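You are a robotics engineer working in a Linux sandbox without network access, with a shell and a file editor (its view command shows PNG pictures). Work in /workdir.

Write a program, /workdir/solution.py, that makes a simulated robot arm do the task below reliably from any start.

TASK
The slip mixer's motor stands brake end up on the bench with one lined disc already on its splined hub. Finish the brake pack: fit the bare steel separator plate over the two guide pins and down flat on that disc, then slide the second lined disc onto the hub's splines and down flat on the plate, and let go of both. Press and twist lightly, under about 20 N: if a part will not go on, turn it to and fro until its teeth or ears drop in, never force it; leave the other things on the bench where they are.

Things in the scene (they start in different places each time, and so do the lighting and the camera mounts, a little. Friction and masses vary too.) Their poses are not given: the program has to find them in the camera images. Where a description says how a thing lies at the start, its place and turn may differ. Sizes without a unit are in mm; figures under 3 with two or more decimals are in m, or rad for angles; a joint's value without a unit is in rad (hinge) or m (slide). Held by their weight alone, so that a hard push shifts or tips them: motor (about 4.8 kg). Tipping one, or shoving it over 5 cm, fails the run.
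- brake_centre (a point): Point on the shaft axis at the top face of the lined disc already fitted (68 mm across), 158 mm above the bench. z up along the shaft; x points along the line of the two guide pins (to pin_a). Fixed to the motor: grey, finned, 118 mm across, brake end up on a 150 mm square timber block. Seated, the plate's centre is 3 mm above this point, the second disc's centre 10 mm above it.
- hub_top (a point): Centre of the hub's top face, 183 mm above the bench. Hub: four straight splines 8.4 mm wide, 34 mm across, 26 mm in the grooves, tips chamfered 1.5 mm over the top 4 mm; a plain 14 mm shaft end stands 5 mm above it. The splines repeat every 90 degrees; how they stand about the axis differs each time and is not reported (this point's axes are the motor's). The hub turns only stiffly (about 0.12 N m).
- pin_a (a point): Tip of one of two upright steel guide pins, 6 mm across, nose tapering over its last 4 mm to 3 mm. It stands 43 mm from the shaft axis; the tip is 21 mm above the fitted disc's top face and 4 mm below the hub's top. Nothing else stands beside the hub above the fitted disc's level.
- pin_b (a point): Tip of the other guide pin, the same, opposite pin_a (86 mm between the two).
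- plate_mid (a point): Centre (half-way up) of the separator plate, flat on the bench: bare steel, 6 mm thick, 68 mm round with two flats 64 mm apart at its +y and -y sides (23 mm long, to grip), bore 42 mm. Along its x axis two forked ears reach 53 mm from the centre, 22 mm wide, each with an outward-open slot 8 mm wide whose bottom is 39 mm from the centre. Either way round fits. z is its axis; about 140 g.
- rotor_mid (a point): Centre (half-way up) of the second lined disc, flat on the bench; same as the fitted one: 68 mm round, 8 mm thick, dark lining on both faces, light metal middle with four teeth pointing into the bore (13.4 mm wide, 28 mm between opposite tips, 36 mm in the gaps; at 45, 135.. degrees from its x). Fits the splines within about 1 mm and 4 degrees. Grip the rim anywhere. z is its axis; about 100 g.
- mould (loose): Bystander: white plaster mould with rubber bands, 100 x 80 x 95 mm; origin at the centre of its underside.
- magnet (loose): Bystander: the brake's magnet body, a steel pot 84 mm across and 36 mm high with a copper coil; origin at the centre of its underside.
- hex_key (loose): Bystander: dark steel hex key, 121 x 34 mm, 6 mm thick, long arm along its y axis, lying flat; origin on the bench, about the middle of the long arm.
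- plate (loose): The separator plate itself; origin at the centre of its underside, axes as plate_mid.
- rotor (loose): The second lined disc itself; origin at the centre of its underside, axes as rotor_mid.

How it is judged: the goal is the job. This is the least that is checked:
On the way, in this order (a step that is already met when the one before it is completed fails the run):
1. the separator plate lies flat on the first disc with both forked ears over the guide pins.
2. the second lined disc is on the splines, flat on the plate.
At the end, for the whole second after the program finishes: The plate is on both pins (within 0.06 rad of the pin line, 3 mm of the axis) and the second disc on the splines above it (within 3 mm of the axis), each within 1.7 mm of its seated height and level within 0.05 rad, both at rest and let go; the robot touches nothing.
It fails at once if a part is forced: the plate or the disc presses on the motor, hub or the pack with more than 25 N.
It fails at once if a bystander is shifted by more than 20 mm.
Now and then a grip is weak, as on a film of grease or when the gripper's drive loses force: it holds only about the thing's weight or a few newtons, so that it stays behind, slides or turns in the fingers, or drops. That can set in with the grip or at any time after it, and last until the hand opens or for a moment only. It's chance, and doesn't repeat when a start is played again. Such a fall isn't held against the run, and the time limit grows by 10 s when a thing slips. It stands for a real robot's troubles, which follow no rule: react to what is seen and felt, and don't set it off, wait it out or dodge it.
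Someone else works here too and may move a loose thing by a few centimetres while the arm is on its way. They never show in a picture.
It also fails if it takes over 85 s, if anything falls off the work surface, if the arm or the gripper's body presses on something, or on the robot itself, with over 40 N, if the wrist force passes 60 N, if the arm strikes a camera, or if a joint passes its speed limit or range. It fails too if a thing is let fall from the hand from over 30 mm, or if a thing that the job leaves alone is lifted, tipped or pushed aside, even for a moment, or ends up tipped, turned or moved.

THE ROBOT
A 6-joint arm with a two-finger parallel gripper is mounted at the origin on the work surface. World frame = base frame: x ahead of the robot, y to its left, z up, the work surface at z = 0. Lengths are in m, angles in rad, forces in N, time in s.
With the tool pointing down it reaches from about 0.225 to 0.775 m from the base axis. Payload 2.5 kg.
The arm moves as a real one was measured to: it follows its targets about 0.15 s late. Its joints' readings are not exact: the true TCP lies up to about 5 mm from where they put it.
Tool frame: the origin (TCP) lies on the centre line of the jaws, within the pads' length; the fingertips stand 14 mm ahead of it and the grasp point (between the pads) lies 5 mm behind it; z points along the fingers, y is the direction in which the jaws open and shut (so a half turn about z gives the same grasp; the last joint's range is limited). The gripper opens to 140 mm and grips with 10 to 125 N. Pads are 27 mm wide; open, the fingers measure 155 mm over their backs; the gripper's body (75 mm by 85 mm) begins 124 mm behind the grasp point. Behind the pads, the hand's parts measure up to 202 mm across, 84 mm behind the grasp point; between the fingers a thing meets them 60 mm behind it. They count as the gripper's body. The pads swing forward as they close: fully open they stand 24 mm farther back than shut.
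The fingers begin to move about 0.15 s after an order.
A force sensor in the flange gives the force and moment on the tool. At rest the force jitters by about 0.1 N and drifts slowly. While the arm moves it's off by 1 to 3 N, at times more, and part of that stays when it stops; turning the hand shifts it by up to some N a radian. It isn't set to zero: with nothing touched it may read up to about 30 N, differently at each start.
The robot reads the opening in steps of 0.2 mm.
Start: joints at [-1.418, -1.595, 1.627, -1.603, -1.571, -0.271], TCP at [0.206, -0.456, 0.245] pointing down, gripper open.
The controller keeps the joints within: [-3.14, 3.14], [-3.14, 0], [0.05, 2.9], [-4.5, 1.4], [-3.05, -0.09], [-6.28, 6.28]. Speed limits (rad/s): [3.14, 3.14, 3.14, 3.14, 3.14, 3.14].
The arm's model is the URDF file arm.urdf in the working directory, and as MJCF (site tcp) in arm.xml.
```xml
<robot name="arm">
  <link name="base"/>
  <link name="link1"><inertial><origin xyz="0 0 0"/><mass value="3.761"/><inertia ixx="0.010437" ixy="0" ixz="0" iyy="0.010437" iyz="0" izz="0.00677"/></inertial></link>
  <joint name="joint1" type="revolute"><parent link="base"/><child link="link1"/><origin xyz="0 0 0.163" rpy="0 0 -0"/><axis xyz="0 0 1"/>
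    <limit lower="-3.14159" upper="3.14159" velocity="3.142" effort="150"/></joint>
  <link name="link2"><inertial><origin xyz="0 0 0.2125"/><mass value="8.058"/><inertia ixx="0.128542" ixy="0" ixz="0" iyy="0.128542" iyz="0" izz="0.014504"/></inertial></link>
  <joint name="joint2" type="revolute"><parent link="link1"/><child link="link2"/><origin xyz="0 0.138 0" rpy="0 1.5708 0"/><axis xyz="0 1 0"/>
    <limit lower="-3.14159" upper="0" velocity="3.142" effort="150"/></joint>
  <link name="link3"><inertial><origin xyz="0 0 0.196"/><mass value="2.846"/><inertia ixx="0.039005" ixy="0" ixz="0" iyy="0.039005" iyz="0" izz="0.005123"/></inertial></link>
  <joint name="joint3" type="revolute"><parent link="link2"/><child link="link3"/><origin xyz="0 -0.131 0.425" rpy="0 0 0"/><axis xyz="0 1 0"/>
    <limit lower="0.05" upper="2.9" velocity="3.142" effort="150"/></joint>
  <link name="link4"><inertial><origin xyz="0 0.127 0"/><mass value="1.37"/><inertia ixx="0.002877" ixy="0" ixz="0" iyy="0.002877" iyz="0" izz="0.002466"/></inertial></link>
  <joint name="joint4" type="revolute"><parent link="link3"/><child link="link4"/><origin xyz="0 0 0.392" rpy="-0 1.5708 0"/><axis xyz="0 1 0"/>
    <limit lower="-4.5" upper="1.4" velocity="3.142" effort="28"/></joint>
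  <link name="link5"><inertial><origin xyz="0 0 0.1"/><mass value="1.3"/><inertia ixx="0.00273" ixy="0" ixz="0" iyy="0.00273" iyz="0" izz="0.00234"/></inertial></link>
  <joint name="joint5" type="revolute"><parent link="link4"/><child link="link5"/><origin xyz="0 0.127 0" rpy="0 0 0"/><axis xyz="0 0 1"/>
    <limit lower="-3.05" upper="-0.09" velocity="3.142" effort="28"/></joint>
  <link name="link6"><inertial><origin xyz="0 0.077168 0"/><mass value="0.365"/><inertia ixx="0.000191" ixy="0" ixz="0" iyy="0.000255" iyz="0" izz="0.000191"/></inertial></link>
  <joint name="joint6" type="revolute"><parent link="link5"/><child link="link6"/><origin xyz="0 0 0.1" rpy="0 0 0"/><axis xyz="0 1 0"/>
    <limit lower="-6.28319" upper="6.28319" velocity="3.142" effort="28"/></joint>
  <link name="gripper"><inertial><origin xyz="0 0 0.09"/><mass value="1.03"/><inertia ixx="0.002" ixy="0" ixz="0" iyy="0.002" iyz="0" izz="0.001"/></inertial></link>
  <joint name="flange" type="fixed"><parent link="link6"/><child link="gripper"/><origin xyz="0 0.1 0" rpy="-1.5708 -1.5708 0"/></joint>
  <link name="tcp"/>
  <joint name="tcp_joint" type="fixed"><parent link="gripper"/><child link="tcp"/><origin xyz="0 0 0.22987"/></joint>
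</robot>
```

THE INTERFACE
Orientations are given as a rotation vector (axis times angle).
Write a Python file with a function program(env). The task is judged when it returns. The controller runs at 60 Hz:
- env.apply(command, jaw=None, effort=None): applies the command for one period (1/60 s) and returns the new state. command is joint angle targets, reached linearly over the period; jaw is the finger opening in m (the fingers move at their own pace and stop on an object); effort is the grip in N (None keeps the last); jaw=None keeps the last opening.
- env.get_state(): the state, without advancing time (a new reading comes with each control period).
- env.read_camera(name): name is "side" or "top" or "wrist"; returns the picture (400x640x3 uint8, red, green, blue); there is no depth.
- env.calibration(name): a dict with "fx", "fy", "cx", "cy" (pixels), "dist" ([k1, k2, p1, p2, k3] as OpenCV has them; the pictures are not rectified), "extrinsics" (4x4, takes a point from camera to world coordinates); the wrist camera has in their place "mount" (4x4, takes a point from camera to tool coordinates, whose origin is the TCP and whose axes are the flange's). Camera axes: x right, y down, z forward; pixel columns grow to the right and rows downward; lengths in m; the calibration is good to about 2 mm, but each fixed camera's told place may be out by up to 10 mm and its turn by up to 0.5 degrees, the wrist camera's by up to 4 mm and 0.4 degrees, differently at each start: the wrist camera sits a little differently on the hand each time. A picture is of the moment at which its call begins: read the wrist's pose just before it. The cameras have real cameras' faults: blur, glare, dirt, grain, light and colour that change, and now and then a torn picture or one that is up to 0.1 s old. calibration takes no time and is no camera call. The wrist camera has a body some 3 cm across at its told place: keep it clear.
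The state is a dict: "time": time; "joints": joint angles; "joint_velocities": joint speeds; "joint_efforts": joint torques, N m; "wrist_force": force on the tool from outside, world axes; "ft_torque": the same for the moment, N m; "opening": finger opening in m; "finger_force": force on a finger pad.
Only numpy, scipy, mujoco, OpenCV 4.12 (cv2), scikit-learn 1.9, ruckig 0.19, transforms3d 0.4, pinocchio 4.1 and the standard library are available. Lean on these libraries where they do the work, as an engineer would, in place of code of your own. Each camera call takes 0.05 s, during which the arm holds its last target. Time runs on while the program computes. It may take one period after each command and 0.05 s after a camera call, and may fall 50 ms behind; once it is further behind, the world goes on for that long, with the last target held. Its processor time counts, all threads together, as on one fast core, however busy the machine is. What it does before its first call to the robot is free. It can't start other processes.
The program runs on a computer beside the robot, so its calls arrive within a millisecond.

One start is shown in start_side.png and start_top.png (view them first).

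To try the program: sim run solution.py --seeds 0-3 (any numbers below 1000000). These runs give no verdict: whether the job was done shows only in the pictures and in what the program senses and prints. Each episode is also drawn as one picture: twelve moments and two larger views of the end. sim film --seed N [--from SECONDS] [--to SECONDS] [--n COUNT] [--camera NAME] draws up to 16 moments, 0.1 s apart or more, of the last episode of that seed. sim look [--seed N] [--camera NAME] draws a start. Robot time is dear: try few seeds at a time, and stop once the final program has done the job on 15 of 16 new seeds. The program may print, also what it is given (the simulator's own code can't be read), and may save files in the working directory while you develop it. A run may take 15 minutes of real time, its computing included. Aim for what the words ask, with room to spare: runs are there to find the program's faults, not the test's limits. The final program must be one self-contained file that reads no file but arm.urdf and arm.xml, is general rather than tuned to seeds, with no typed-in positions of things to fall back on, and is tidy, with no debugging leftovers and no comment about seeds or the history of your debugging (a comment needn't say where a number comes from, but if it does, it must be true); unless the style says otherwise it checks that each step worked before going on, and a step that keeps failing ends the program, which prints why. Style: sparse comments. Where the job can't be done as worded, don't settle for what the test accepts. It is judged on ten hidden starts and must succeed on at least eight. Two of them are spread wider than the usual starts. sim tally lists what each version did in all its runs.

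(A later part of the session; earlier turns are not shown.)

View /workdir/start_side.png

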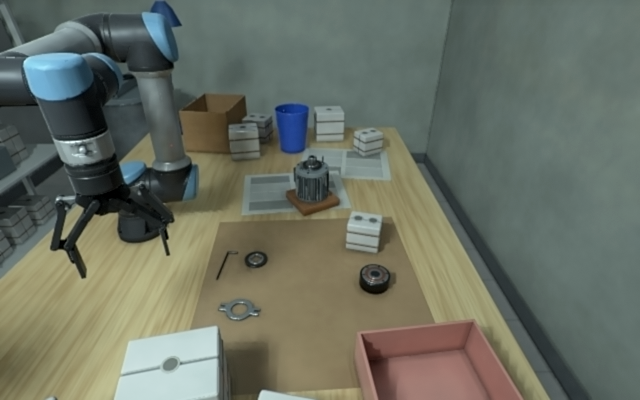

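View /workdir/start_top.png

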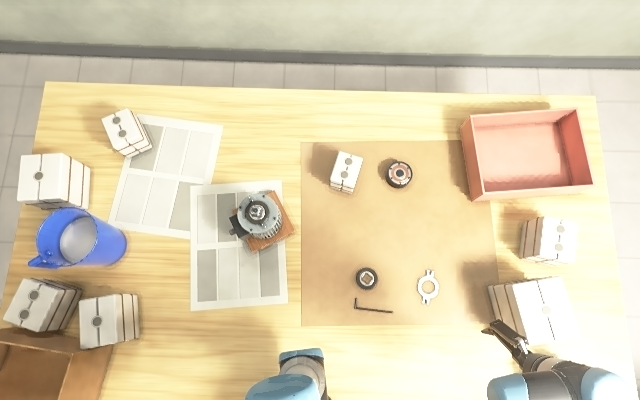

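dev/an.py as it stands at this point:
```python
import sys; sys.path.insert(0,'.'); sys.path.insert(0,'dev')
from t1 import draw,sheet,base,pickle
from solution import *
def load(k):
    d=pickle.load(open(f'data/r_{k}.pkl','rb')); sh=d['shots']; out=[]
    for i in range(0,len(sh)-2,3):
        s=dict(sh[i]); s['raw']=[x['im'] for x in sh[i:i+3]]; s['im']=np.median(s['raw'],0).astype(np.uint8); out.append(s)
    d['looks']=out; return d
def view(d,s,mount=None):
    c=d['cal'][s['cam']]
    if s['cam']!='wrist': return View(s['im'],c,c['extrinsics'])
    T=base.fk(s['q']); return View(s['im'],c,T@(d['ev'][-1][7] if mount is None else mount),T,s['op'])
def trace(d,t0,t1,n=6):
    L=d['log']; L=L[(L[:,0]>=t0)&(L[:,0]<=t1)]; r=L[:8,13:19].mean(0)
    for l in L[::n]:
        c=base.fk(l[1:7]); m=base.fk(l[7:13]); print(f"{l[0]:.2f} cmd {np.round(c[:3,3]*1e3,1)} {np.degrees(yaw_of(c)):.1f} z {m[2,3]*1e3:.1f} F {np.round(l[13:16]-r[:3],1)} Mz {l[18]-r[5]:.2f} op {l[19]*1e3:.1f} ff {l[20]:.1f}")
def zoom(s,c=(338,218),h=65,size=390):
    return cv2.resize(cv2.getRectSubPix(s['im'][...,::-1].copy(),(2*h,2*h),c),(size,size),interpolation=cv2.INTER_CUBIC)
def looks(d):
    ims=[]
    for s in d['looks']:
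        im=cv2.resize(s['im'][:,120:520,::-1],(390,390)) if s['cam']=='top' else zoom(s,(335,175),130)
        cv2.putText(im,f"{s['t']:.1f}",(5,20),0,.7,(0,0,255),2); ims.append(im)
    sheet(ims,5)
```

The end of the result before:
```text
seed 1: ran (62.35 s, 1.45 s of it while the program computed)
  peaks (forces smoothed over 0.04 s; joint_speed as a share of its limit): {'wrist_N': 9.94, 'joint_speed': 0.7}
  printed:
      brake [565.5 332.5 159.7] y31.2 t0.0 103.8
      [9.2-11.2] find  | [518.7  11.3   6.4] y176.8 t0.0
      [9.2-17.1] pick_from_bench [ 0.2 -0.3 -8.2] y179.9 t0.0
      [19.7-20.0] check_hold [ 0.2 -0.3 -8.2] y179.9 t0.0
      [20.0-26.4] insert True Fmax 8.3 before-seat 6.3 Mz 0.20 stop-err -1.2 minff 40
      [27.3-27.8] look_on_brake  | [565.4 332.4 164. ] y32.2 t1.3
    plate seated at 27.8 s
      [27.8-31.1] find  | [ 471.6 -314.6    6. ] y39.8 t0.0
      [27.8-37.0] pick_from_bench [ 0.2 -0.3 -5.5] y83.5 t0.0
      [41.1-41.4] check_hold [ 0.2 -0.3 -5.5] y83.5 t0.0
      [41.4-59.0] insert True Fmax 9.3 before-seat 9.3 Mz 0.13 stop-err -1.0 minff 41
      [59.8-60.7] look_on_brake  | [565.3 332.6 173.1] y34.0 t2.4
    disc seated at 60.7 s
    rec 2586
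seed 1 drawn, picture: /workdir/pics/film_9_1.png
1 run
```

```bash
cd /workdir; python - <<'E'
import sys; sys.path.insert(0,'dev')
from an import *
d=load(2586); trace(d,21,26.4,10); print(); trace(d,42.3,59,12)
E
```

```text
21.00 cmd [567.  332.1 203.9] 33.3 z 204.7 F [-0.   0.2  0.3] Mz 0.01 op 61.1 ff 40.4
21.17 cmd [567.  332.1 203. ] 33.3 z 203.7 F [ 0.2  0.1 -0.4] Mz 0.01 op 61.1 ff 40.4
21.33 cmd [567.  332.1 202. ] 33.3 z 202.7 F [ 0.3  0.5 -0.2] Mz 0.01 op 61.1 ff 40.4
21.50 cmd [567.  332.1 200.9] 33.3 z 201.6 F [-0.2  0.5 -0.1] Mz 0.01 op 61.1 ff 40.4
21.67 cmd [567.  332.1 199.9] 33.3 z 200.6 F [0.1 0.4 0.2] Mz -0.00 op 61.1 ff 40.4
21.83 cmd [567.  332.1 198.9] 33.3 z 199.6 F [0.5 0.8 0.3] Mz 0.02 op 61.1 ff 40.4
22.00 cmd [567.  332.1 197.9] 33.3 z 198.6 F [ 0.1  0.5 -0.4] Mz 0.01 op 61.1 ff 40.4
22.17 cmd [567.  332.1 196.9] 33.3 z 197.6 F [ 0.5  0.8 -0.3] Mz 0.01 op 61.1 ff 40.4
22.33 cmd [567.  332.1 195.8] 33.3 z 196.6 F [0.3 0.6 0.1] Mz 0.00 op 61.1 ff 40.4
22.50 cmd [567.  332.1 194.8] 33.3 z 195.5 F [-0.1  0.5  0. ] Mz 0.00 op 61.1 ff 40.4
22.67 cmd [567.  332.1 193.8] 33.3 z 194.5 F [ 0.2  0.5 -0.1] Mz 0.01 op 61.1 ff 40.4
22.83 cmd [567.  332.1 192.8] 33.3 z 193.5 F [0.5 0.8 0.2] Mz 0.02 op 61.1 ff 40.4
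23.00 cmd [567.  332.1 192. ] 33.3 z 192.6 F [-0.5  1.9  0.8] Mz -0.05 op 61.1 ff 40.5
23.17 cmd [566.9 332.2 191.1] 33.3 z 191.7 F [-1.1  1.8  1.6] Mz -0.05 op 61.1 ff 40.5
23.33 cmd [566.9 332.2 190.4] 33.3 z 191.0 F [-2.7  2.   2.8] Mz -0.11 op 61.1 ff 40.6
23.50 cmd [566.8 332.3 189.8] 33.2 z 190.3 F [-3.6  1.8  3. ] Mz -0.12 op 61.1 ff 40.7
23.67 cmd [566.7 332.3 189.3] 33.1 z 189.8 F [-4.1  1.5  3.6] Mz -0.12 op 61.1 ff 40.7
23.83 cmd [566.6 332.4 188.5] 33.0 z 189.0 F [-4.   0.5  2.3] Mz -0.14 op 61.1 ff 40.6
24.00 cmd [566.5 332.4 187.5] 32.8 z 188.0 F [-4.2  2.   1. ] Mz -0.19 op 61.1 ff 40.6
24.17 cmd [566.3 332.5 186.6] 32.7 z 187.1 F [-4.5  1.1  1. ] Mz -0.15 op 61.1 ff 40.6
24.33 cmd [566.2 332.5 185. ] 32.6 z 186.1 F [-3.9  0.2  0.9] Mz -0.10 op 61.1 ff 40.5
24.50 cmd [566.1 332.5 183.5] 32.5 z 184.5 F [-3.   0.7  0.2] Mz -0.08 op 61.1 ff 40.5
24.67 cmd [566.  332.5 181.9] 32.5 z 183.0 F [-2.7  0.7  0.3] Mz -0.06 op 61.1 ff 40.5
24.83 cmd [565.9 332.6 180.3] 32.5 z 181.4 F [-2.5  0.6  0.1] Mz -0.06 op 61.1 ff 40.5
25.00 cmd [565.9 332.6 178.7] 32.5 z 179.8 F [-1.6  0.1  0.1] Mz -0.04 op 61.1 ff 40.5
25.17 cmd [565.9 332.6 177.9] 32.5 z 178.5 F [-1.6  0.4  0.5] Mz -0.04 op 61.1 ff 40.5
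25.33 cmd [565.9 332.6 176.8] 32.5 z 177.5 F [-1.6  0.6  0.4] Mz -0.03 op 61.1 ff 40.5
25.50 cmd [565.9 332.6 175.7] 32.5 z 176.4 F [-1.8  0.3 -0.2] Mz -0.03 op 61.1 ff 40.5
25.67 cmd [565.8 332.6 174.6] 32.5 z 175.3 F [-1.2  0.4  0.1] Mz -0.03 op 61.1 ff 40.5
25.83 cmd [565.8 332.6 173.5] 32.5 z 174.2 F [-1.3  0.5  0.5] Mz -0.03 op 61.1 ff 40.5
26.00 cmd [565.8 332.6 172.5] 32.5 z 173.1 F [-1.3  0.5  0.2] Mz -0.02 op 61.1 ff 40.5
26.17 cmd [565.8 332.6 172.3] 32.5 z 172.6 F [-3.9 -0.7  6.7] Mz -0.03 op 61.1 ff 41.0
26.33 cmd [565.7 332.6 172.3] 32.5 z 172.6 F [-3.  -0.6  5.8] Mz -0.03 op 61.1 ff 41.0

42.31 cmd [566.9 332.2 204.2] 35.3 z 204.1 F [ 0.3 -0.2 -0. ] Mz 0.00 op 64.9 ff 40.6
42.51 cmd [566.9 332.2 202.5] 35.3 z 203.2 F [ 0.3  0.2 -0.2] Mz 0.00 op 64.9 ff 40.6
42.71 cmd [566.9 332.2 201.3] 35.3 z 202.0 F [-0.3  0.1 -0.4] Mz -0.00 op 64.9 ff 40.6
42.91 cmd [566.9 332.2 200.1] 35.3 z 200.8 F [-0.4 -0.3 -0.7] Mz -0.00 op 64.9 ff 40.6
43.11 cmd [566.9 332.2 198.9] 35.3 z 199.6 F [-0.8  0.1 -0.7] Mz 0.01 op 64.9 ff 40.6
43.31 cmd [566.9 332.2 197.7] 35.3 z 198.4 F [-0.5  0.2 -0.6] Mz 0.00 op 64.9 ff 40.6
43.51 cmd [566.9 332.2 196.5] 35.3 z 197.2 F [0.  0.4 0.8] Mz 0.00 op 64.9 ff 40.7
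43.71 cmd [566.9 332.2 196.1] 35.3 z 196.6 F [-0.3 -0.3  3.9] Mz -0.01 op 64.9 ff 41.0
43.91 cmd [566.9 332.2 196. ] 35.3 z 196.5 F [-0.4 -0.4  4.6] Mz -0.03 op 64.9 ff 41.0
44.11 cmd [567.  332.2 196.1] 38.4 z 196.5 F [0.  0.2 5.4] Mz -0.02 op 64.9 ff 41.0
44.31 cmd [567.  332.3 196.2] 42.2 z 196.7 F [-0.5  0.9  4.9] Mz -0.01 op 64.9 ff 41.1
44.51 cmd [566.9 332.5 196.4] 38.8 z 196.8 F [-0.1  0.4  4.9] Mz 0.02 op 64.9 ff 41.0
44.71 cmd [566.7 332.5 196.2] 35.0 z 196.7 F [-0.1 -0.4  3.3] Mz 0.01 op 64.9 ff 41.0
44.91 cmd [566.5 332.4 196.1] 31.2 z 196.6 F [ 0.9 -0.9  4.5] Mz 0.00 op 64.9 ff 41.0
45.11 cmd [566.4 332.  195.9] 28.9 z 196.5 F [ 0.3 -0.6  3.8] Mz 0.00 op 64.9 ff 40.9
45.31 cmd [566.5 331.7 195.8] 32.7 z 196.3 F [0.5 0.2 4.3] Mz -0.02 op 64.9 ff 41.0
45.51 cmd [566.9 331.4 195.9] 36.5 z 196.4 F [-0.6  0.5  4.9] Mz -0.03 op 64.9 ff 41.0
45.71 cmd [567.4 331.4 196.1] 40.3 z 196.5 F [0.8 0.5 4.7] Mz -0.04 op 64.9 ff 41.0
45.91 cmd [567.8 331.8 196.4] 44.0 z 196.8 F [-1.3  0.4  5.5] Mz -0.00 op 64.9 ff 41.1
46.11 cmd [567.9 332.4 196.4] 47.8 z 196.9 F [-0.7  1.7  4.5] Mz 0.01 op 64.9 ff 41.0
46.31 cmd [567.7 333.  196.5] 51.6 z 196.9 F [-1.8  0.4  5. ] Mz 0.02 op 64.9 ff 41.0
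46.51 cmd [567.1 333.4 196.5] 51.4 z 196.9 F [-0.6  0.2  4.6] Mz 0.02 op 64.9 ff 41.0
46.71 cmd [566.3 333.4 196.4] 47.6 z 196.9 F [ 0.3 -0.2  3.4] Mz 0.03 op 64.9 ff 41.0
46.91 cmd [565.6 332.9 196.4] 43.8 z 196.9 F [0.1 0.3 4.2] Mz 0.03 op 64.9 ff 41.0
47.11 cmd [565.4 332.1 196.4] 40.0 z 196.9 F [0.6 0.9 4.2] Mz 0.03 op 64.9 ff 41.0
47.31 cmd [565.7 331.3 196.5] 36.3 z 196.9 F [-0.1  0.4  4.3] Mz 0.01 op 64.9 ff 41.0
47.51 cmd [566.5 330.8 196.4] 32.5 z 196.8 F [ 0.3 -0.   4.9] Mz 0.00 op 64.9 ff 41.0
47.71 cmd [567.2 330.8 196. ] 29.3 z 196.5 F [-0.2 -0.3  3.5] Mz 0.01 op 64.9 ff 40.9
47.91 cmd [567.2 330.8 195.9] 29.3 z 196.3 F [-0.9 -0.2  4.7] Mz 0.01 op 64.9 ff 41.0
48.11 cmd [567.7 331.  195.8] 27.1 z 196.3 F [-0.9 -0.7  4.8] Mz 0.02 op 64.9 ff 41.0
48.31 cmd [568.3 331.7 195.7] 23.3 z 196.1 F [-3.1 -0.3  4.9] Mz 0.02 op 64.9 ff 41.0
48.51 cmd [568.3 332.6 195.6] 19.6 z 196.0 F [-2.1 -0.2  6.8] Mz -0.00 op 64.9 ff 41.2
48.71 cmd [567.9 333.3 196.3] 18.5 z 196.7 F [ 0.9 -2.2  6.1] Mz -0.01 op 64.9 ff 41.1
48.91 cmd [567.1 333.7 196.3] 22.3 z 196.8 F [ 1.7 -0.8  4.5] Mz -0.02 op 64.9 ff 41.0
49.11 cmd [566.2 333.6 196.1] 26.1 z 196.6 F [ 1.  -0.9  3.5] Mz -0.02 op 64.9 ff 40.9
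49.31 cmd [565.9 333.4 195.8] 27.7 z 196.3 F [ 0.7 -0.1  3.5] Mz -0.01 op 64.9 ff 41.0
49.51 cmd [565.8 333.3 195.7] 28.0 z 196.2 F [ 0.1 -0.5  4.3] Mz -0.03 op 64.9 ff 41.0
49.71 cmd [565.4 332.6 195.7] 31.8 z 196.1 F [ 0.7 -1.   4.8] Mz -0.03 op 64.9 ff 41.0
49.91 cmd [565.4 331.6 195.8] 35.6 z 196.3 F [0.7 0.9 5.9] Mz -0.03 op 64.9 ff 41.1
50.11 cmd [565.9 330.9 196.2] 39.3 z 196.6 F [0.3 0.9 6.1] Mz -0.02 op 64.9 ff 41.1
50.31 cmd [566.7 330.6 196.5] 43.1 z 196.9 F [-0.6  0.8  5.4] Mz -0.00 op 64.9 ff 41.1
50.51 cmd [567.6 330.8 196.6] 46.9 z 197.0 F [-1.3  0.   5.4] Mz 0.00 op 64.9 ff 41.0
50.71 cmd [568.1 331.5 196.6] 50.7 z 197.1 F [-1.3  0.6  4.6] Mz 0.02 op 64.9 ff 41.0
50.91 cmd [568.2 332.3 196.6] 54.5 z 197.0 F [-0.4  1.3  5.2] Mz 0.02 op 64.9 ff 41.0
51.11 cmd [567.8 333.1 196.6] 58.2 z 197.0 F [-1.   0.4  4.3] Mz 0.02 op 64.9 ff 41.0
51.31 cmd [567.  333.5 196.5] 62.0 z 197.0 F [-0.9  1.2  4.3] Mz 0.03 op 64.9 ff 41.0
51.51 cmd [566.1 333.3 196.5] 65.8 z 197.0 F [-0.5 -0.2  4.5] Mz 0.04 op 64.9 ff 41.0
51.71 cmd [565.5 332.7 196.5] 69.6 z 197.0 F [-1.1  1.8  4.7] Mz 0.05 op 64.9 ff 41.0
51.91 cmd [565.2 331.8 196.7] 73.4 z 197.1 F [-2.1  1.   4.6] Mz 0.06 op 64.9 ff 41.0
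52.11 cmd [565.5 331.  196.6] 77.2 z 197.1 F [-2.3  0.8  4.2] Mz 0.06 op 64.9 ff 41.0
52.31 cmd [566.2 330.5 196.6] 81.0 z 197.1 F [-2.3  1.1  4.8] Mz 0.08 op 64.9 ff 41.0
52.51 cmd [567.  330.5 196.6] 81.5 z 197.0 F [-3.9  1.5  4.8] Mz 0.10 op 64.9 ff 41.0
52.71 cmd [567.6 331.1 196.6] 77.8 z 197.0 F [-4.2  0.7  5.4] Mz 0.12 op 64.9 ff 41.0
52.91 cmd [567.8 332.  196.7] 74.1 z 197.1 F [-2.9  0.7  5.1] Mz 0.11 op 64.9 ff 41.0
53.11 cmd [567.5 332.9 196.6] 70.4 z 197.1 F [-2.   0.5  4.3] Mz 0.09 op 64.9 ff 41.0
53.31 cmd [566.9 333.5 196.7] 66.7 z 197.1 F [-1.6  0.1  5.3] Mz 0.08 op 64.9 ff 41.0
53.51 cmd [566.  333.7 196.6] 62.9 z 197.0 F [-1.4  0.9  3.7] Mz 0.07 op 64.9 ff 41.0
53.71 cmd [565.2 333.3 196.5] 59.2 z 197.0 F [0.1 1.2 4.6] Mz 0.05 op 64.9 ff 41.0
53.91 cmd [564.7 332.6 196.6] 55.4 z 197.1 F [-0.6  0.   5.2] Mz 0.06 op 64.9 ff 41.0
54.11 cmd [564.8 331.7 196.6] 51.6 z 197.1 F [-0.7 -0.1  4.5] Mz 0.04 op 64.9 ff 41.0
54.31 cmd [565.3 331.1 196.6] 47.8 z 197.1 F [-1.1  0.5  4.9] Mz 0.03 op 64.9 ff 41.0
54.51 cmd [566.2 330.8 196.6] 44.0 z 197.1 F [-1.3  0.6  5. ] Mz 0.03 op 64.9 ff 41.0
54.71 cmd [567.  331.1 196.5] 40.3 z 197.0 F [-1.  -0.7  4.2] Mz 0.02 op 64.9 ff 41.0
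54.91 cmd [567.6 331.8 196.4] 36.5 z 196.9 F [-0.5 -0.7  4.1] Mz 0.02 op 64.9 ff 41.0
55.11 cmd [567.7 332.7 196.2] 33.0 z 196.7 F [-1.  -1.   4.4] Mz 0.01 op 64.9 ff 41.0
55.31 cmd [567.4 333.3 196.1] 30.2 z 196.6 F [ 0.2 -0.5  4.5] Mz 0.01 op 64.9 ff 41.0
55.51 cmd [566.7 333.9 196.1] 26.4 z 196.6 F [ 0.8 -0.9  3.9] Mz 0.00 op 64.9 ff 41.0
55.71 cmd [565.9 333.9 196. ] 22.6 z 196.5 F [ 1.5 -0.8  3.5] Mz 0.00 op 64.9 ff 40.9
55.91 cmd [565.5 333.8 195.1] 21.0 z 195.8 F [-0.1 -0.2 -0.9] Mz -0.01 op 64.9 ff 40.6
56.11 cmd [565.5 333.8 194. ] 21.0 z 194.7 F [ 0.8 -1.1 -0.2] Mz -0.01 op 64.9 ff 40.6
56.31 cmd [565.5 333.8 192.8] 21.0 z 193.5 F [-0.4 -1.6  0.3] Mz -0.00 op 64.9 ff 40.7
56.51 cmd [565.5 333.7 191.7] 21.0 z 192.3 F [-0.6 -3.  -0.1] Mz -0.01 op 64.9 ff 40.7
56.71 cmd [565.5 333.6 190.5] 21.0 z 191.1 F [-0.3 -3.2 -0.4] Mz -0.00 op 64.9 ff 40.7
56.91 cmd [565.5 333.5 189.3] 21.0 z 189.9 F [-0.8 -3.2  0.4] Mz -0.00 op 64.9 ff 40.7
57.11 cmd [565.4 333.4 188.1] 21.0 z 188.8 F [-0.8 -2.7  0.3] Mz 0.00 op 64.9 ff 40.7
57.31 cmd [565.4 333.4 186.4] 21.0 z 187.5 F [-0.4 -2.4 -0.4] Mz 0.00 op 64.9 ff 40.7
57.51 cmd [565.4 333.3 184.5] 21.0 z 185.6 F [-0.7 -2.2  0.4] Mz 0.01 op 64.9 ff 40.7
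57.71 cmd [565.4 333.3 183.4] 21.0 z 184.1 F [ 0.2 -1.8  0.5] Mz -0.01 op 64.9 ff 40.7
57.91 cmd [565.4 333.3 182.2] 21.0 z 182.9 F [-0.3 -1.6  0.2] Mz 0.00 op 64.9 ff 40.7
58.11 cmd [565.4 333.3 181. ] 21.0 z 181.7 F [-0.6 -2.1  0.5] Mz -0.00 op 64.9 ff 40.7
58.31 cmd [565.4 333.2 179.8] 21.0 z 180.5 F [-0.5 -1.5 -0.3] Mz 0.00 op 64.9 ff 40.7
58.51 cmd [565.4 333.2 178.5] 21.0 z 179.2 F [-0.9 -1.9 -0.1] Mz -0.00 op 64.9 ff 40.7
58.71 cmd [565.4 333.2 177.7] 21.0 z 178.2 F [-1.5 -2.8  4.9] Mz 0.00 op 64.9 ff 41.0
58.91 cmd [565.3 333.1 177.8] 21.0 z 178.2 F [-1.5 -2.4  5.5] Mz -0.00 op 64.9 ff 41.1
```

```bash
cd /workdir; mk(){ cat solution.py dev/rec.py > dev/run_$1.py; cat >> dev/run_$1.py <<E
_plan=$2
_on={}
def _inject(e,jaw,effort):
    if not hasattr(e,'fit'): return jaw,effort
    f=e.fit; t=e.st['time']; n=f.shape.name
    if n in _plan and n not in _on and f.carrying and f.robot.tool[2,3]>.2 and np.linalg.norm(f.robot.tool[:2,3]-f.brake.axis)<_plan[n]:
        _on[n]=t; print('  INJECT drop',n,t)
    if n in _on and t<_on[n]+.25: return f.shape.width+.006,effort
    return jaw,effort
$3
E
}
mk a "{'plate':.2,'disc':.0015}" "def _bias(b): b.splines+=.12"
mk b "{'plate':.004,'disc':.2}" ""
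sim run dev/run_a.py --seeds 2; sim run dev/run_b.py --seeds 4
```

```text
seed 2: ran (57.68 s, 1.52 s of it while the program computed)
  peaks (forces smoothed over 0.04 s; joint_speed as a share of its limit): {'wrist_N': 8.88, 'joint_speed': 0.7}; upsets: ['plate was moved 19 mm at 10.5 s']
  printed:
      brake [599.4 161.1 159.5] y-27.9 t0.0 -19.4
      [8.0-9.7] find  | [557.  -44.2   8.5] y50.3 t0.0
      [8.0-11.8] pick_from_bench None
    plate: it has been moved
      [13.3-14.6] find  | [573.7 -52.9   7.5] y50.3 t0.0
      [13.3-21.0] pick_from_bench [ 0.3 -0.1 -7.7] y-0.2 t0.0
      INJECT drop plate 22.4833
      [23.5-23.9] check_hold None
    plate: it fell from the hand
      [24.6-25.0] look_on_brake  | None
      [25.0-26.8] find  | [575.3  22.5   9. ] y6.7 t0.0
      [25.0-33.0] pick_from_bench [ 0.8  0.  -5.4] y-0.2 t0.0
      [34.8-35.2] check_hold [ 0.8  0.  -5.4] y-0.2 t0.0
      [35.2-40.8] insert True Fmax 6.2 before-seat 1.5 Mz 0.04 stop-err 1.8 minff 40
      [41.7-42.1] look_on_brake  | [599.5 161.  167.3] y-27.7 t1.6
    plate seated at 42.1 s
      [42.1-44.7] find  | [ 487.1 -312.6    7.8] y44.3 t0.0
      [42.1-50.8] pick_from_bench [ 0.1 -0.1 -5.1] y100.8 t0.0
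      INJECT drop disc 54.1917
      [54.2-54.4] check_hold None
    disc: it fell from the hand
      [55.2-55.8] look_on_brake  | [598.7 160.8 171.6] y-10.0 t3.7
    disc seated at 55.8 s
    rec 51946
seed 2 drawn, picture: /workdir/pics/film_10_2.png
1 run
seed 4: ran (54.38 s, 1.93 s of it while the program computed)
  peaks (forces smoothed over 0.04 s; joint_speed as a share of its limit): {'wrist_N': 10.89, 'joint_speed': 0.7}
  printed:
      brake [498.6 245.4 158.4] y-28.4 t0.0 -19.4
      [8.2-11.1] find  | [ 521.4 -351.6    5.3] y139.6 t0.0
      [8.2-17.3] pick_from_bench [ 0.2 -0.1 -6.4] y179.7 t0.0
      INJECT drop plate 21.075
      [21.2-21.4] check_hold None
    plate: it fell from the hand
      [22.1-22.5] look_on_brake  | [497.5 244.7 163. ] y-28.6 t2.2
    plate seated at 22.5 s
      [22.5-24.7] find  | [487.2 -48.3   6.3] y38.7 t0.0
      [22.5-30.8] pick_from_bench [ 0.1 -0.3 -6.2] y9.4 t0.0
      INJECT drop disc 32.5167
      [33.2-33.6] check_hold None
    disc: it fell from the hand
      [34.4-34.8] look_on_brake  | None
      [34.8-36.7] find  | [496.   51.5   7.4] y39.7 t0.0
      [34.8-43.2] pick_from_bench [ 0.4 -0.2 -5.9] y109.9 t0.0
      [45.2-45.5] check_hold [ 0.4 -0.2 -5.9] y109.9 t0.0
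      [45.5-50.9] insert True Fmax 6.5 before-seat 1.4 Mz 0.03 stop-err -0.1 minff 41
      [51.8-52.6] look_on_brake  | [498.7 245.5 172.4] y-20.3 t3.8
    disc seated at 52.6 s
    rec 21350
seed 4 drawn, picture: /workdir/pics/film_11_4.png
1 run
```

```bash
cd /workdir; cat solution.py dev/rec.py > dev/run_c.py; cat >> dev/run_c.py <<'E'
_on={}
def _inject(e,jaw,effort):
    if not hasattr(e,'fit'): return jaw,effort
    f=e.fit; t=e.st['time']; n=f.shape.name
    if n=='disc':
        if 'b' not in _on: _on['b']=f.brake.splines; f.brake.splines+=.6
        if n not in _on and e.phase[0]=='insert' and t>e.phase[2]+2.3:
            _on[n]=t; f.brake.splines=_on['b']; print('  INJECT drop',n,t)
        if n in _on and t<_on[n]+.25: return f.shape.width+.006,effort
    return jaw,effort
_ch=Fitting.check_hold
def _ch2(self,g):
    if 'ask' not in _on: _on['ask']=1; raise Failure('INJECT askew')
    return _ch(self,g)
Fitting.check_hold=_ch2
E
mk(){ cat solution.py dev/rec.py > dev/run_$1.py; cat >> dev/run_$1.py <<E
_plan=$2
_on={}
def _inject(e,jaw,effort):
    if not hasattr(e,'fit'): return jaw,effort
    f=e.fit; t=e.st['time']; n=f.shape.name
    if n in _plan and n not in _on and f.carrying and f.robot.tool[2,3]>.2 and np.linalg.norm(f.robot.tool[:2,3]-f.brake.axis)<_plan[n]:
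        _on[n]=t; print('  INJECT drop',n,t)
    if n in _on and t<_on[n]+.25: return f.shape.width+.006,effort
    return jaw,effort
E
}
mk a "{'plate':.05,'disc':.15}"; mk b "{'plate':.15,'disc':.05}"
sim run dev/run_c.py --seeds 3; sim run dev/run_a.py --seeds 5; sim run dev/run_b.py --seeds 6
```

```text
seed 3: ran (78.91 s, 1.36 s of it while the program computed)
  peaks (forces smoothed over 0.04 s; joint_speed as a share of its limit): {'wrist_N': 10.82, 'joint_speed': 0.7}; upsets: ['plate was moved 25 mm at 10.1 s']
  printed:
      brake [449.6 226.8 158.7] y6.0 t0.0 58.5
      [8.2-11.2] find  | [ 561.7 -375.     5.6] y35.7 t0.0
      [8.2-17.5] pick_from_bench [ 0.4 -0.5 -8.8] y0.0 t0.0
      [21.4-21.4] check_hold None
    plate: INJECT askew
      [21.4-27.7] put_back None
      [29.2-30.7] find  | [ 562.2 -375.9    6.5] y35.6 t0.0
      [29.2-37.0] pick_from_bench [ 0.5 -0.5 -8.8] y0.2 t0.0
      [40.9-41.1] check_hold [ 0.5 -0.5 -8.8] y0.2 t0.0
      [41.1-47.1] insert True Fmax 7.4 before-seat 1.0 Mz 0.04 stop-err -0.8 minff 41
      [48.0-48.5] look_on_brake  | [450.  226.8 164.5] y5.7 t2.4
    plate seated at 48.5 s
      [48.5-50.4] find  | [425.5 -31.4   6.5] y58.9 t0.0
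      [48.5-56.6] pick_from_bench [ 0.3 -0.2 -5.7] y88.1 t0.0
      [58.9-59.2] check_hold [ 0.3 -0.2 -5.7] y88.1 t0.0
      INJECT drop disc 61.525
      [59.2-61.8] insert None Fmax 7.2 before-seat 1.6 Mz 0.01 stop-err 18.1 minff 0
    disc: it slipped from the hand on the way down
      [62.5-63.0] look_on_brake  | [449.3 226.7 189.9] y2.4 t2.2
      [63.0-68.0] pick_from_brake [ 0.  -0.2 -3.5] y-3.1 t0.0
      [68.8-69.2] check_hold [ 0.  -0.2 -3.5] y-3.1 t0.0
      [69.2-75.3] insert True Fmax 5.8 before-seat 4.9 Mz 0.02 stop-err -1.0 minff 41
      [76.1-77.2] look_on_brake  | [450.2 226.7 172.6] y-31.4 t2.3
    disc seated at 77.2 s
    rec 77588
seed 3 drawn, picture: /workdir/pics/film_12_3.png
1 run
seed 5: ran (52.64 s, 3.56 s of it while the program computed)
  peaks (forces smoothed over 0.04 s; joint_speed as a share of its limit): {'wrist_N': 28.51, 'joint_speed': 0.7}
  printed:
      brake [512.1 147.2 158.7] y-14.4 t0.0 34.4
      [8.0-11.4] find  | [ 413.3 -311.3    5.1] y140.0 t0.0
      [8.0-17.7] pick_from_bench [ 0.2 -0.1 -5.5] y179.5 t0.0
      INJECT drop plate 20.5417
      [20.9-21.2] check_hold None
    plate: it fell from the hand
      [21.9-22.4] look_on_brake  | [505.  131.9 179.1] y168.9 t14.3
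      [22.4-25.8] pick_from_brake None
    plate: the fingers did not close on it
      [26.6-27.3] look_on_brake  | [507.3 123.4 178.7] y167.7 t6.7
      [27.3-30.8] pick_from_brake None
    plate: the fingers did not close on it
      [31.6-32.4] look_on_brake  | None
      [32.4-41.1] find None
      [32.4-41.1] pick_from_bench None
    plate: nowhere to be seen
      [42.4-50.0] find None
      [42.4-50.0] pick_from_bench None
    plate: nowhere to be seen
    Stopped: the plate is not seated after 5 attempts
    rec 22888
seed 5 drawn, picture: /workdir/pics/film_13_5.png
1 run
seed 6: stopped at 69.33 s: the program stopped with an error, or used up its computing time (69.33 s, 1.93 s of it while the program computed)
  peaks (forces smoothed over 0.04 s; joint_speed as a share of its limit): {'wrist_N': 9.84, 'joint_speed': 0.7}
  printed:
    Traceback (most recent call last):
      File "/workdir/dev/run_b.py", line 857, in program
        print('rec',key); pickle.dump(dict(cal=e.cal,log=np.array(e.log),shots=e.shots,ev=e.ev),open(f'data/r_{key}.pkl','wb'))
                          ~~~~~~~~~~~^^^^^^^^^^^^^^^^^^^^^^^^^^^^^^^^^^^^^^^^^^^^^^^^^^^^^^^^^^^^^^^^^^^^^^^^^^^^^^^^^^^^^^^^^^
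    OSError: [Errno 27] File too large
      brake [523.3 189.9 159.5] y-8.2 t0.0 35.7
      [8.1-10.0] find  | [ 464.3 -118.9    7.1] y51.8 t0.0
      [8.1-16.7] pick_from_bench [ 0.3 -0.4 -6.4] y0.1 t0.0
      INJECT drop plate 18.6667
      [19.2-19.6] check_hold None
    plate: it fell from the hand
      [20.4-20.8] look_on_brake  | None
      [20.8-22.7] find  | [493.4   4.1   6.7] y135.4 t0.0
      [20.8-29.1] pick_from_bench [ 0.  -0.2 -7.5] y-179.9 t0.0
      [31.0-31.4] check_hold [ 0.  -0.2 -7.5] y-179.9 t0.0
      [31.4-37.3] insert True Fmax 6.8 before-seat 1.2 Mz 0.03 stop-err -0.5 minff 40
      [38.2-38.6] look_on_brake  | [523.5 189.9 163.8] y-8.5 t3.2
    plate seated at 38.6 s
      [38.6-41.1] find  | [ 418.3 -252.5    7.9] y19.0 t0.0
      [38.6-47.2] pick_from_bench [ 0.1 -0.1 -4.7] y46.1 t0.0
      INJECT drop disc 49.9583
      [50.3-50.6] check_hold None
    disc: it fell from the hand
      [51.3-51.9] look_on_brake  | None
      [51.9-53.8] find  | [494.2   0.    7.1] y41.0 t0.0
      [51.9-59.8] pick_from_bench [ 0.1 -0.3 -5. ] y46.1 t0.0
      [61.7-62.1] check_hold [ 0.1 -0.3 -5. ] y46.1 t0.0
      [62.1-67.7] insert True Fmax 6.0 before-seat 1.4 Mz 0.04 stop-err -0.6 minff 41
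      [68.6-69.2] look_on_brake  | [523.5 189.8 172.6] y38.4 t4.3
    disc seated at 69.2 s
    rec 76867
seed 6 drawn, picture: /workdir/pics/film_14_6.png
1 run
```

```bash
cd /workdir; python - <<'E'
import sys; sys.path.insert(0,'dev')
from an import *
d=load(22888); trace(d,23.5,26.4,5); trace(d,29,31.5,5)
ims=[]
for s in d['looks']:
    if 21<s['t']<33: ims.append(zoom(s,(335,205),75,480))
sheet(ims,4)
E
sim film --seed 5 --from 20.4 --to 32 --n 16 --camera wrist
```

View /workdir/data/m.png

View /workdir/pics/film_13_5.png

```text
23.51 cmd [505.  131.9 219.5] -11.1 z 222.0 F [0.5 0.4 0.4] Mz 0.00 op 78.0 ff 0.0
23.59 cmd [505.  131.9 217.4] -11.1 z 220.5 F [-0.4 -0.4  0.1] Mz 0.01 op 78.0 ff 0.0
23.68 cmd [505.  131.9 215.1] -11.1 z 218.7 F [-0.2 -0.2 -0.1] Mz 0.01 op 78.0 ff 0.0
23.76 cmd [505.  131.9 212.5] -11.1 z 216.5 F [ 0.4 -0.4 -0.1] Mz 0.00 op 78.0 ff 0.0
23.84 cmd [505.  131.9 209.7] -11.1 z 214.1 F [ 0.7 -0.6 -0.5] Mz 0.01 op 78.0 ff 0.0
23.93 cmd [505.  131.9 206.8] -11.1 z 211.4 F [ 0.3  0.1 -0. ] Mz -0.01 op 78.0 ff 0.0
24.01 cmd [505.  131.9 203.9] -11.1 z 208.7 F [-0.1 -0.2  0.6] Mz -0.01 op 78.0 ff 0.0
24.09 cmd [505.  131.9 201.1] -11.1 z 205.8 F [ 0.4 -0.6  0.2] Mz 0.01 op 78.0 ff 0.0
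24.18 cmd [505.  131.9 198.3] -11.1 z 203.0 F [ 0.2 -0.3  1.2] Mz -0.00 op 78.0 ff 0.0
24.26 cmd [505.  131.9 195.6] -11.1 z 200.1 F [0.6 0.1 0.1] Mz 0.00 op 78.0 ff 0.0
24.34 cmd [505.  131.9 193.3] -11.1 z 197.4 F [0.1 0.8 0.4] Mz -0.01 op 78.0 ff 0.0
24.43 cmd [505.  131.9 191.1] -11.1 z 194.9 F [0.7 0.6 0.2] Mz 0.01 op 78.0 ff 0.0
24.51 cmd [505.  131.9 189.3] -11.1 z 192.6 F [ 0.2 -0.  -0.4] Mz 0.01 op 78.0 ff 0.0
24.59 cmd [505.  131.9 187.9] -11.1 z 190.6 F [ 0.4 -0.2 -0.3] Mz 0.00 op 78.0 ff 0.0
24.68 cmd [505.  131.9 186.7] -11.1 z 188.9 F [ 1.  -0.1 -0. ] Mz 0.00 op 78.0 ff 0.0
24.76 cmd [505.  131.9 186. ] -11.1 z 187.6 F [ 0.8  0.1 -0.3] Mz -0.01 op 78.0 ff 0.0
24.84 cmd [505.  131.9 185.5] -11.1 z 186.6 F [ 1.1 -0.4 -0.1] Mz -0.01 op 78.0 ff 0.0
24.93 cmd [505.  131.9 185.3] -11.1 z 185.9 F [ 0.9  0.1 -0.4] Mz -0.01 op 78.0 ff 0.0
25.01 cmd [505.  131.9 185.2] -11.1 z 185.5 F [0.7 0.  0. ] Mz -0.00 op 78.0 ff 0.0
25.09 cmd [505.  131.9 185.2] -11.1 z 185.3 F [ 1.1 -0.1 -0.1] Mz -0.03 op 78.0 ff 0.0
25.18 cmd [505.  131.9 185.2] -11.1 z 185.2 F [ 1.1 -0.2 -0. ] Mz -0.01 op 78.0 ff 0.0
25.26 cmd [505.  131.9 185.2] -11.1 z 185.2 F [ 1.1  0.1 -0.1] Mz -0.00 op 78.0 ff 0.0
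25.34 cmd [505.  131.9 185.2] -11.1 z 185.2 F [ 0.9 -0.1 -0.1] Mz -0.01 op 78.0 ff 0.0
25.43 cmd [505.  131.9 185.2] -11.1 z 185.2 F [ 1.1 -0.1 -0.3] Mz -0.01 op 78.0 ff 0.0
25.51 cmd [505.  131.9 185.2] -11.1 z 185.2 F [ 2.2 10.4  4.8] Mz 0.04 op 64.0 ff 5.6
25.59 cmd [505.  131.9 185.2] -11.1 z 186.4 F [ 3.6 18.7  8.5] Mz 0.04 op 45.4 ff 8.8
25.68 cmd [505.  131.9 185.2] -11.1 z 185.9 F [3.3 9.1 5.3] Mz 0.01 op 44.2 ff 4.8
25.76 cmd [505.  131.9 185.2] -11.1 z 185.8 F [2.2 8.8 5.9] Mz 0.02 op 44.2 ff 4.8
25.84 cmd [505.  131.9 185.2] -11.1 z 185.8 F [2.5 9.1 6. ] Mz 0.01 op 44.2 ff 4.8
25.93 cmd [505.  131.9 185.2] -11.1 z 185.8 F [2.3 9.4 5.8] Mz 0.02 op 44.2 ff 4.8
26.01 cmd [505.  131.9 185.2] -11.1 z 185.4 F [ 1.1 -0.3 -0.5] Mz -0.01 op 58.1 ff 0.0
26.09 cmd [505.  131.9 185.2] -11.1 z 185.2 F [ 0.6  0.2 -0.2] Mz -0.02 op 77.1 ff 0.0
26.18 cmd [505.  131.9 185.2] -11.1 z 185.2 F [ 0.9  0.1 -0. ] Mz -0.02 op 78.0 ff 0.0
26.26 cmd [505.  131.9 185.2] -11.1 z 185.2 F [ 0.7  0.  -0. ] Mz -0.01 op 78.0 ff 0.0
26.34 cmd [505.  131.9 189.8] -11.1 z 185.3 F [ 1.   0.3 -0.4] Mz -0.02 op 78.0 ff 0.0
29.00 cmd [507.3 123.4 204.3] -12.3 z 209.0 F [-0.3  0.3  0.2] Mz 0.01 op 78.0 ff 0.0
29.08 cmd [507.3 123.4 201.4] -12.3 z 206.2 F [-0.1 -0.3 -0.7] Mz -0.00 op 78.0 ff 0.0
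29.17 cmd [507.3 123.4 198.6] -12.3 z 203.3 F [-0.7 -0.4  0.8] Mz 0.01 op 78.0 ff 0.0
29.25 cmd [507.3 123.4 195.9] -12.3 z 200.5 F [0.3 0.8 1. ] Mz -0.02 op 78.0 ff 0.0
29.33 cmd [507.3 123.4 193.5] -12.3 z 197.7 F [-0.3  0.4  1.1] Mz -0.01 op 78.0 ff 0.0
29.42 cmd [507.3 123.4 191.3] -12.3 z 195.2 F [-0.1 -0.7  0.1] Mz 0.02 op 78.0 ff 0.0
29.50 cmd [507.3 123.4 189.4] -12.3 z 192.8 F [-0.1  0.3  0.6] Mz 0.01 op 78.0 ff 0.0
29.58 cmd [507.3 123.4 187.8] -12.3 z 190.7 F [ 0.2 -0.2  1. ] Mz 0.01 op 78.0 ff 0.0
29.67 cmd [507.3 123.4 186.6] -12.3 z 189.0 F [-0.6  0.2  0.6] Mz 0.01 op 78.0 ff 0.0
29.75 cmd [507.3 123.4 185.7] -12.3 z 187.5 F [-1.  -0.2  0.6] Mz 0.02 op 78.0 ff 0.0
29.83 cmd [507.3 123.4 185.2] -12.3 z 186.4 F [-0.9 -0.4  1. ] Mz 0.02 op 78.0 ff 0.0
29.92 cmd [507.3 123.4 184.8] -12.3 z 185.6 F [-0.5 -0.2  1. ] Mz 0.03 op 78.0 ff 0.0
30.00 cmd [507.3 123.4 184.7] -12.3 z 185.1 F [ 0.1 -0.2  1.3] Mz 0.01 op 78.0 ff 0.0
30.08 cmd [507.3 123.4 184.7] -12.3 z 184.9 F [0.  0.1 1.4] Mz 0.01 op 78.0 ff 0.0
30.17 cmd [507.3 123.4 184.7] -12.3 z 184.8 F [-0.1 -0.2  0.9] Mz 0.00 op 78.0 ff 0.0
30.25 cmd [507.3 123.4 184.7] -12.3 z 184.7 F [ 0.1 -0.4  0.9] Mz 0.00 op 78.0 ff 0.0
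30.33 cmd [507.3 123.4 184.7] -12.3 z 184.7 F [0.1 0.  1.2] Mz 0.01 op 78.0 ff 0.0
30.42 cmd [507.3 123.4 184.7] -12.3 z 184.7 F [-0.2 -0.2  0.7] Mz 0.01 op 78.0 ff 0.0
30.50 cmd [507.3 123.4 184.7] -12.3 z 184.7 F [ 0.  -0.3  0.9] Mz 0.00 op 72.0 ff 0.0
30.58 cmd [507.3 123.4 184.7] -12.3 z 185.3 F [ 6.  32.4 14.1] Mz -0.01 op 52.0 ff 13.8
30.67 cmd [507.3 123.4 184.7] -12.3 z 185.6 F [1.7 6.7 7.1] Mz -0.01 op 44.2 ff 3.8
30.75 cmd [507.3 123.4 184.7] -12.3 z 185.4 F [ 2.2 10.   6.3] Mz -0.02 op 44.2 ff 5.3
30.83 cmd [507.3 123.4 184.7] -12.3 z 185.4 F [ 2.  10.1  6.4] Mz -0.02 op 44.2 ff 5.4
30.92 cmd [507.3 123.4 184.7] -12.3 z 185.4 F [ 1.9 10.4  6.3] Mz -0.03 op 44.2 ff 5.4
31.00 cmd [507.3 123.4 184.7] -12.3 z 185.2 F [-0.1 -0.2  0.8] Mz -0.02 op 50.1 ff 0.0
31.08 cmd [507.3 123.4 184.7] -12.3 z 184.8 F [0.3 0.6 0.5] Mz -0.02 op 70.6 ff 0.0
31.17 cmd [507.3 123.4 184.7] -12.3 z 184.7 F [0.1 0.5 0.7] Mz -0.02 op 78.0 ff 0.0
31.25 cmd [507.3 123.4 184.7] -12.3 z 184.7 F [0.2 0.7 0.8] Mz -0.01 op 78.0 ff 0.0
31.33 cmd [507.3 123.4 186.3] -12.3 z 184.7 F [0.3 0.6 0.8] Mz -0.01 op 78.0 ff 0.0
31.42 cmd [507.3 123.4 196.9] -12.3 z 185.8 F [ 0.3  1.1 -1.2] Mz -0.01 op 78.0 ff 0.0
31.50 cmd [507.3 123.4 212.8] -12.3 z 192.0 F [ 0.4  0.1 -1.4] Mz 0.01 op 78.0 ff 0.0
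picture: /workdir/pics/part_0_5.png
```

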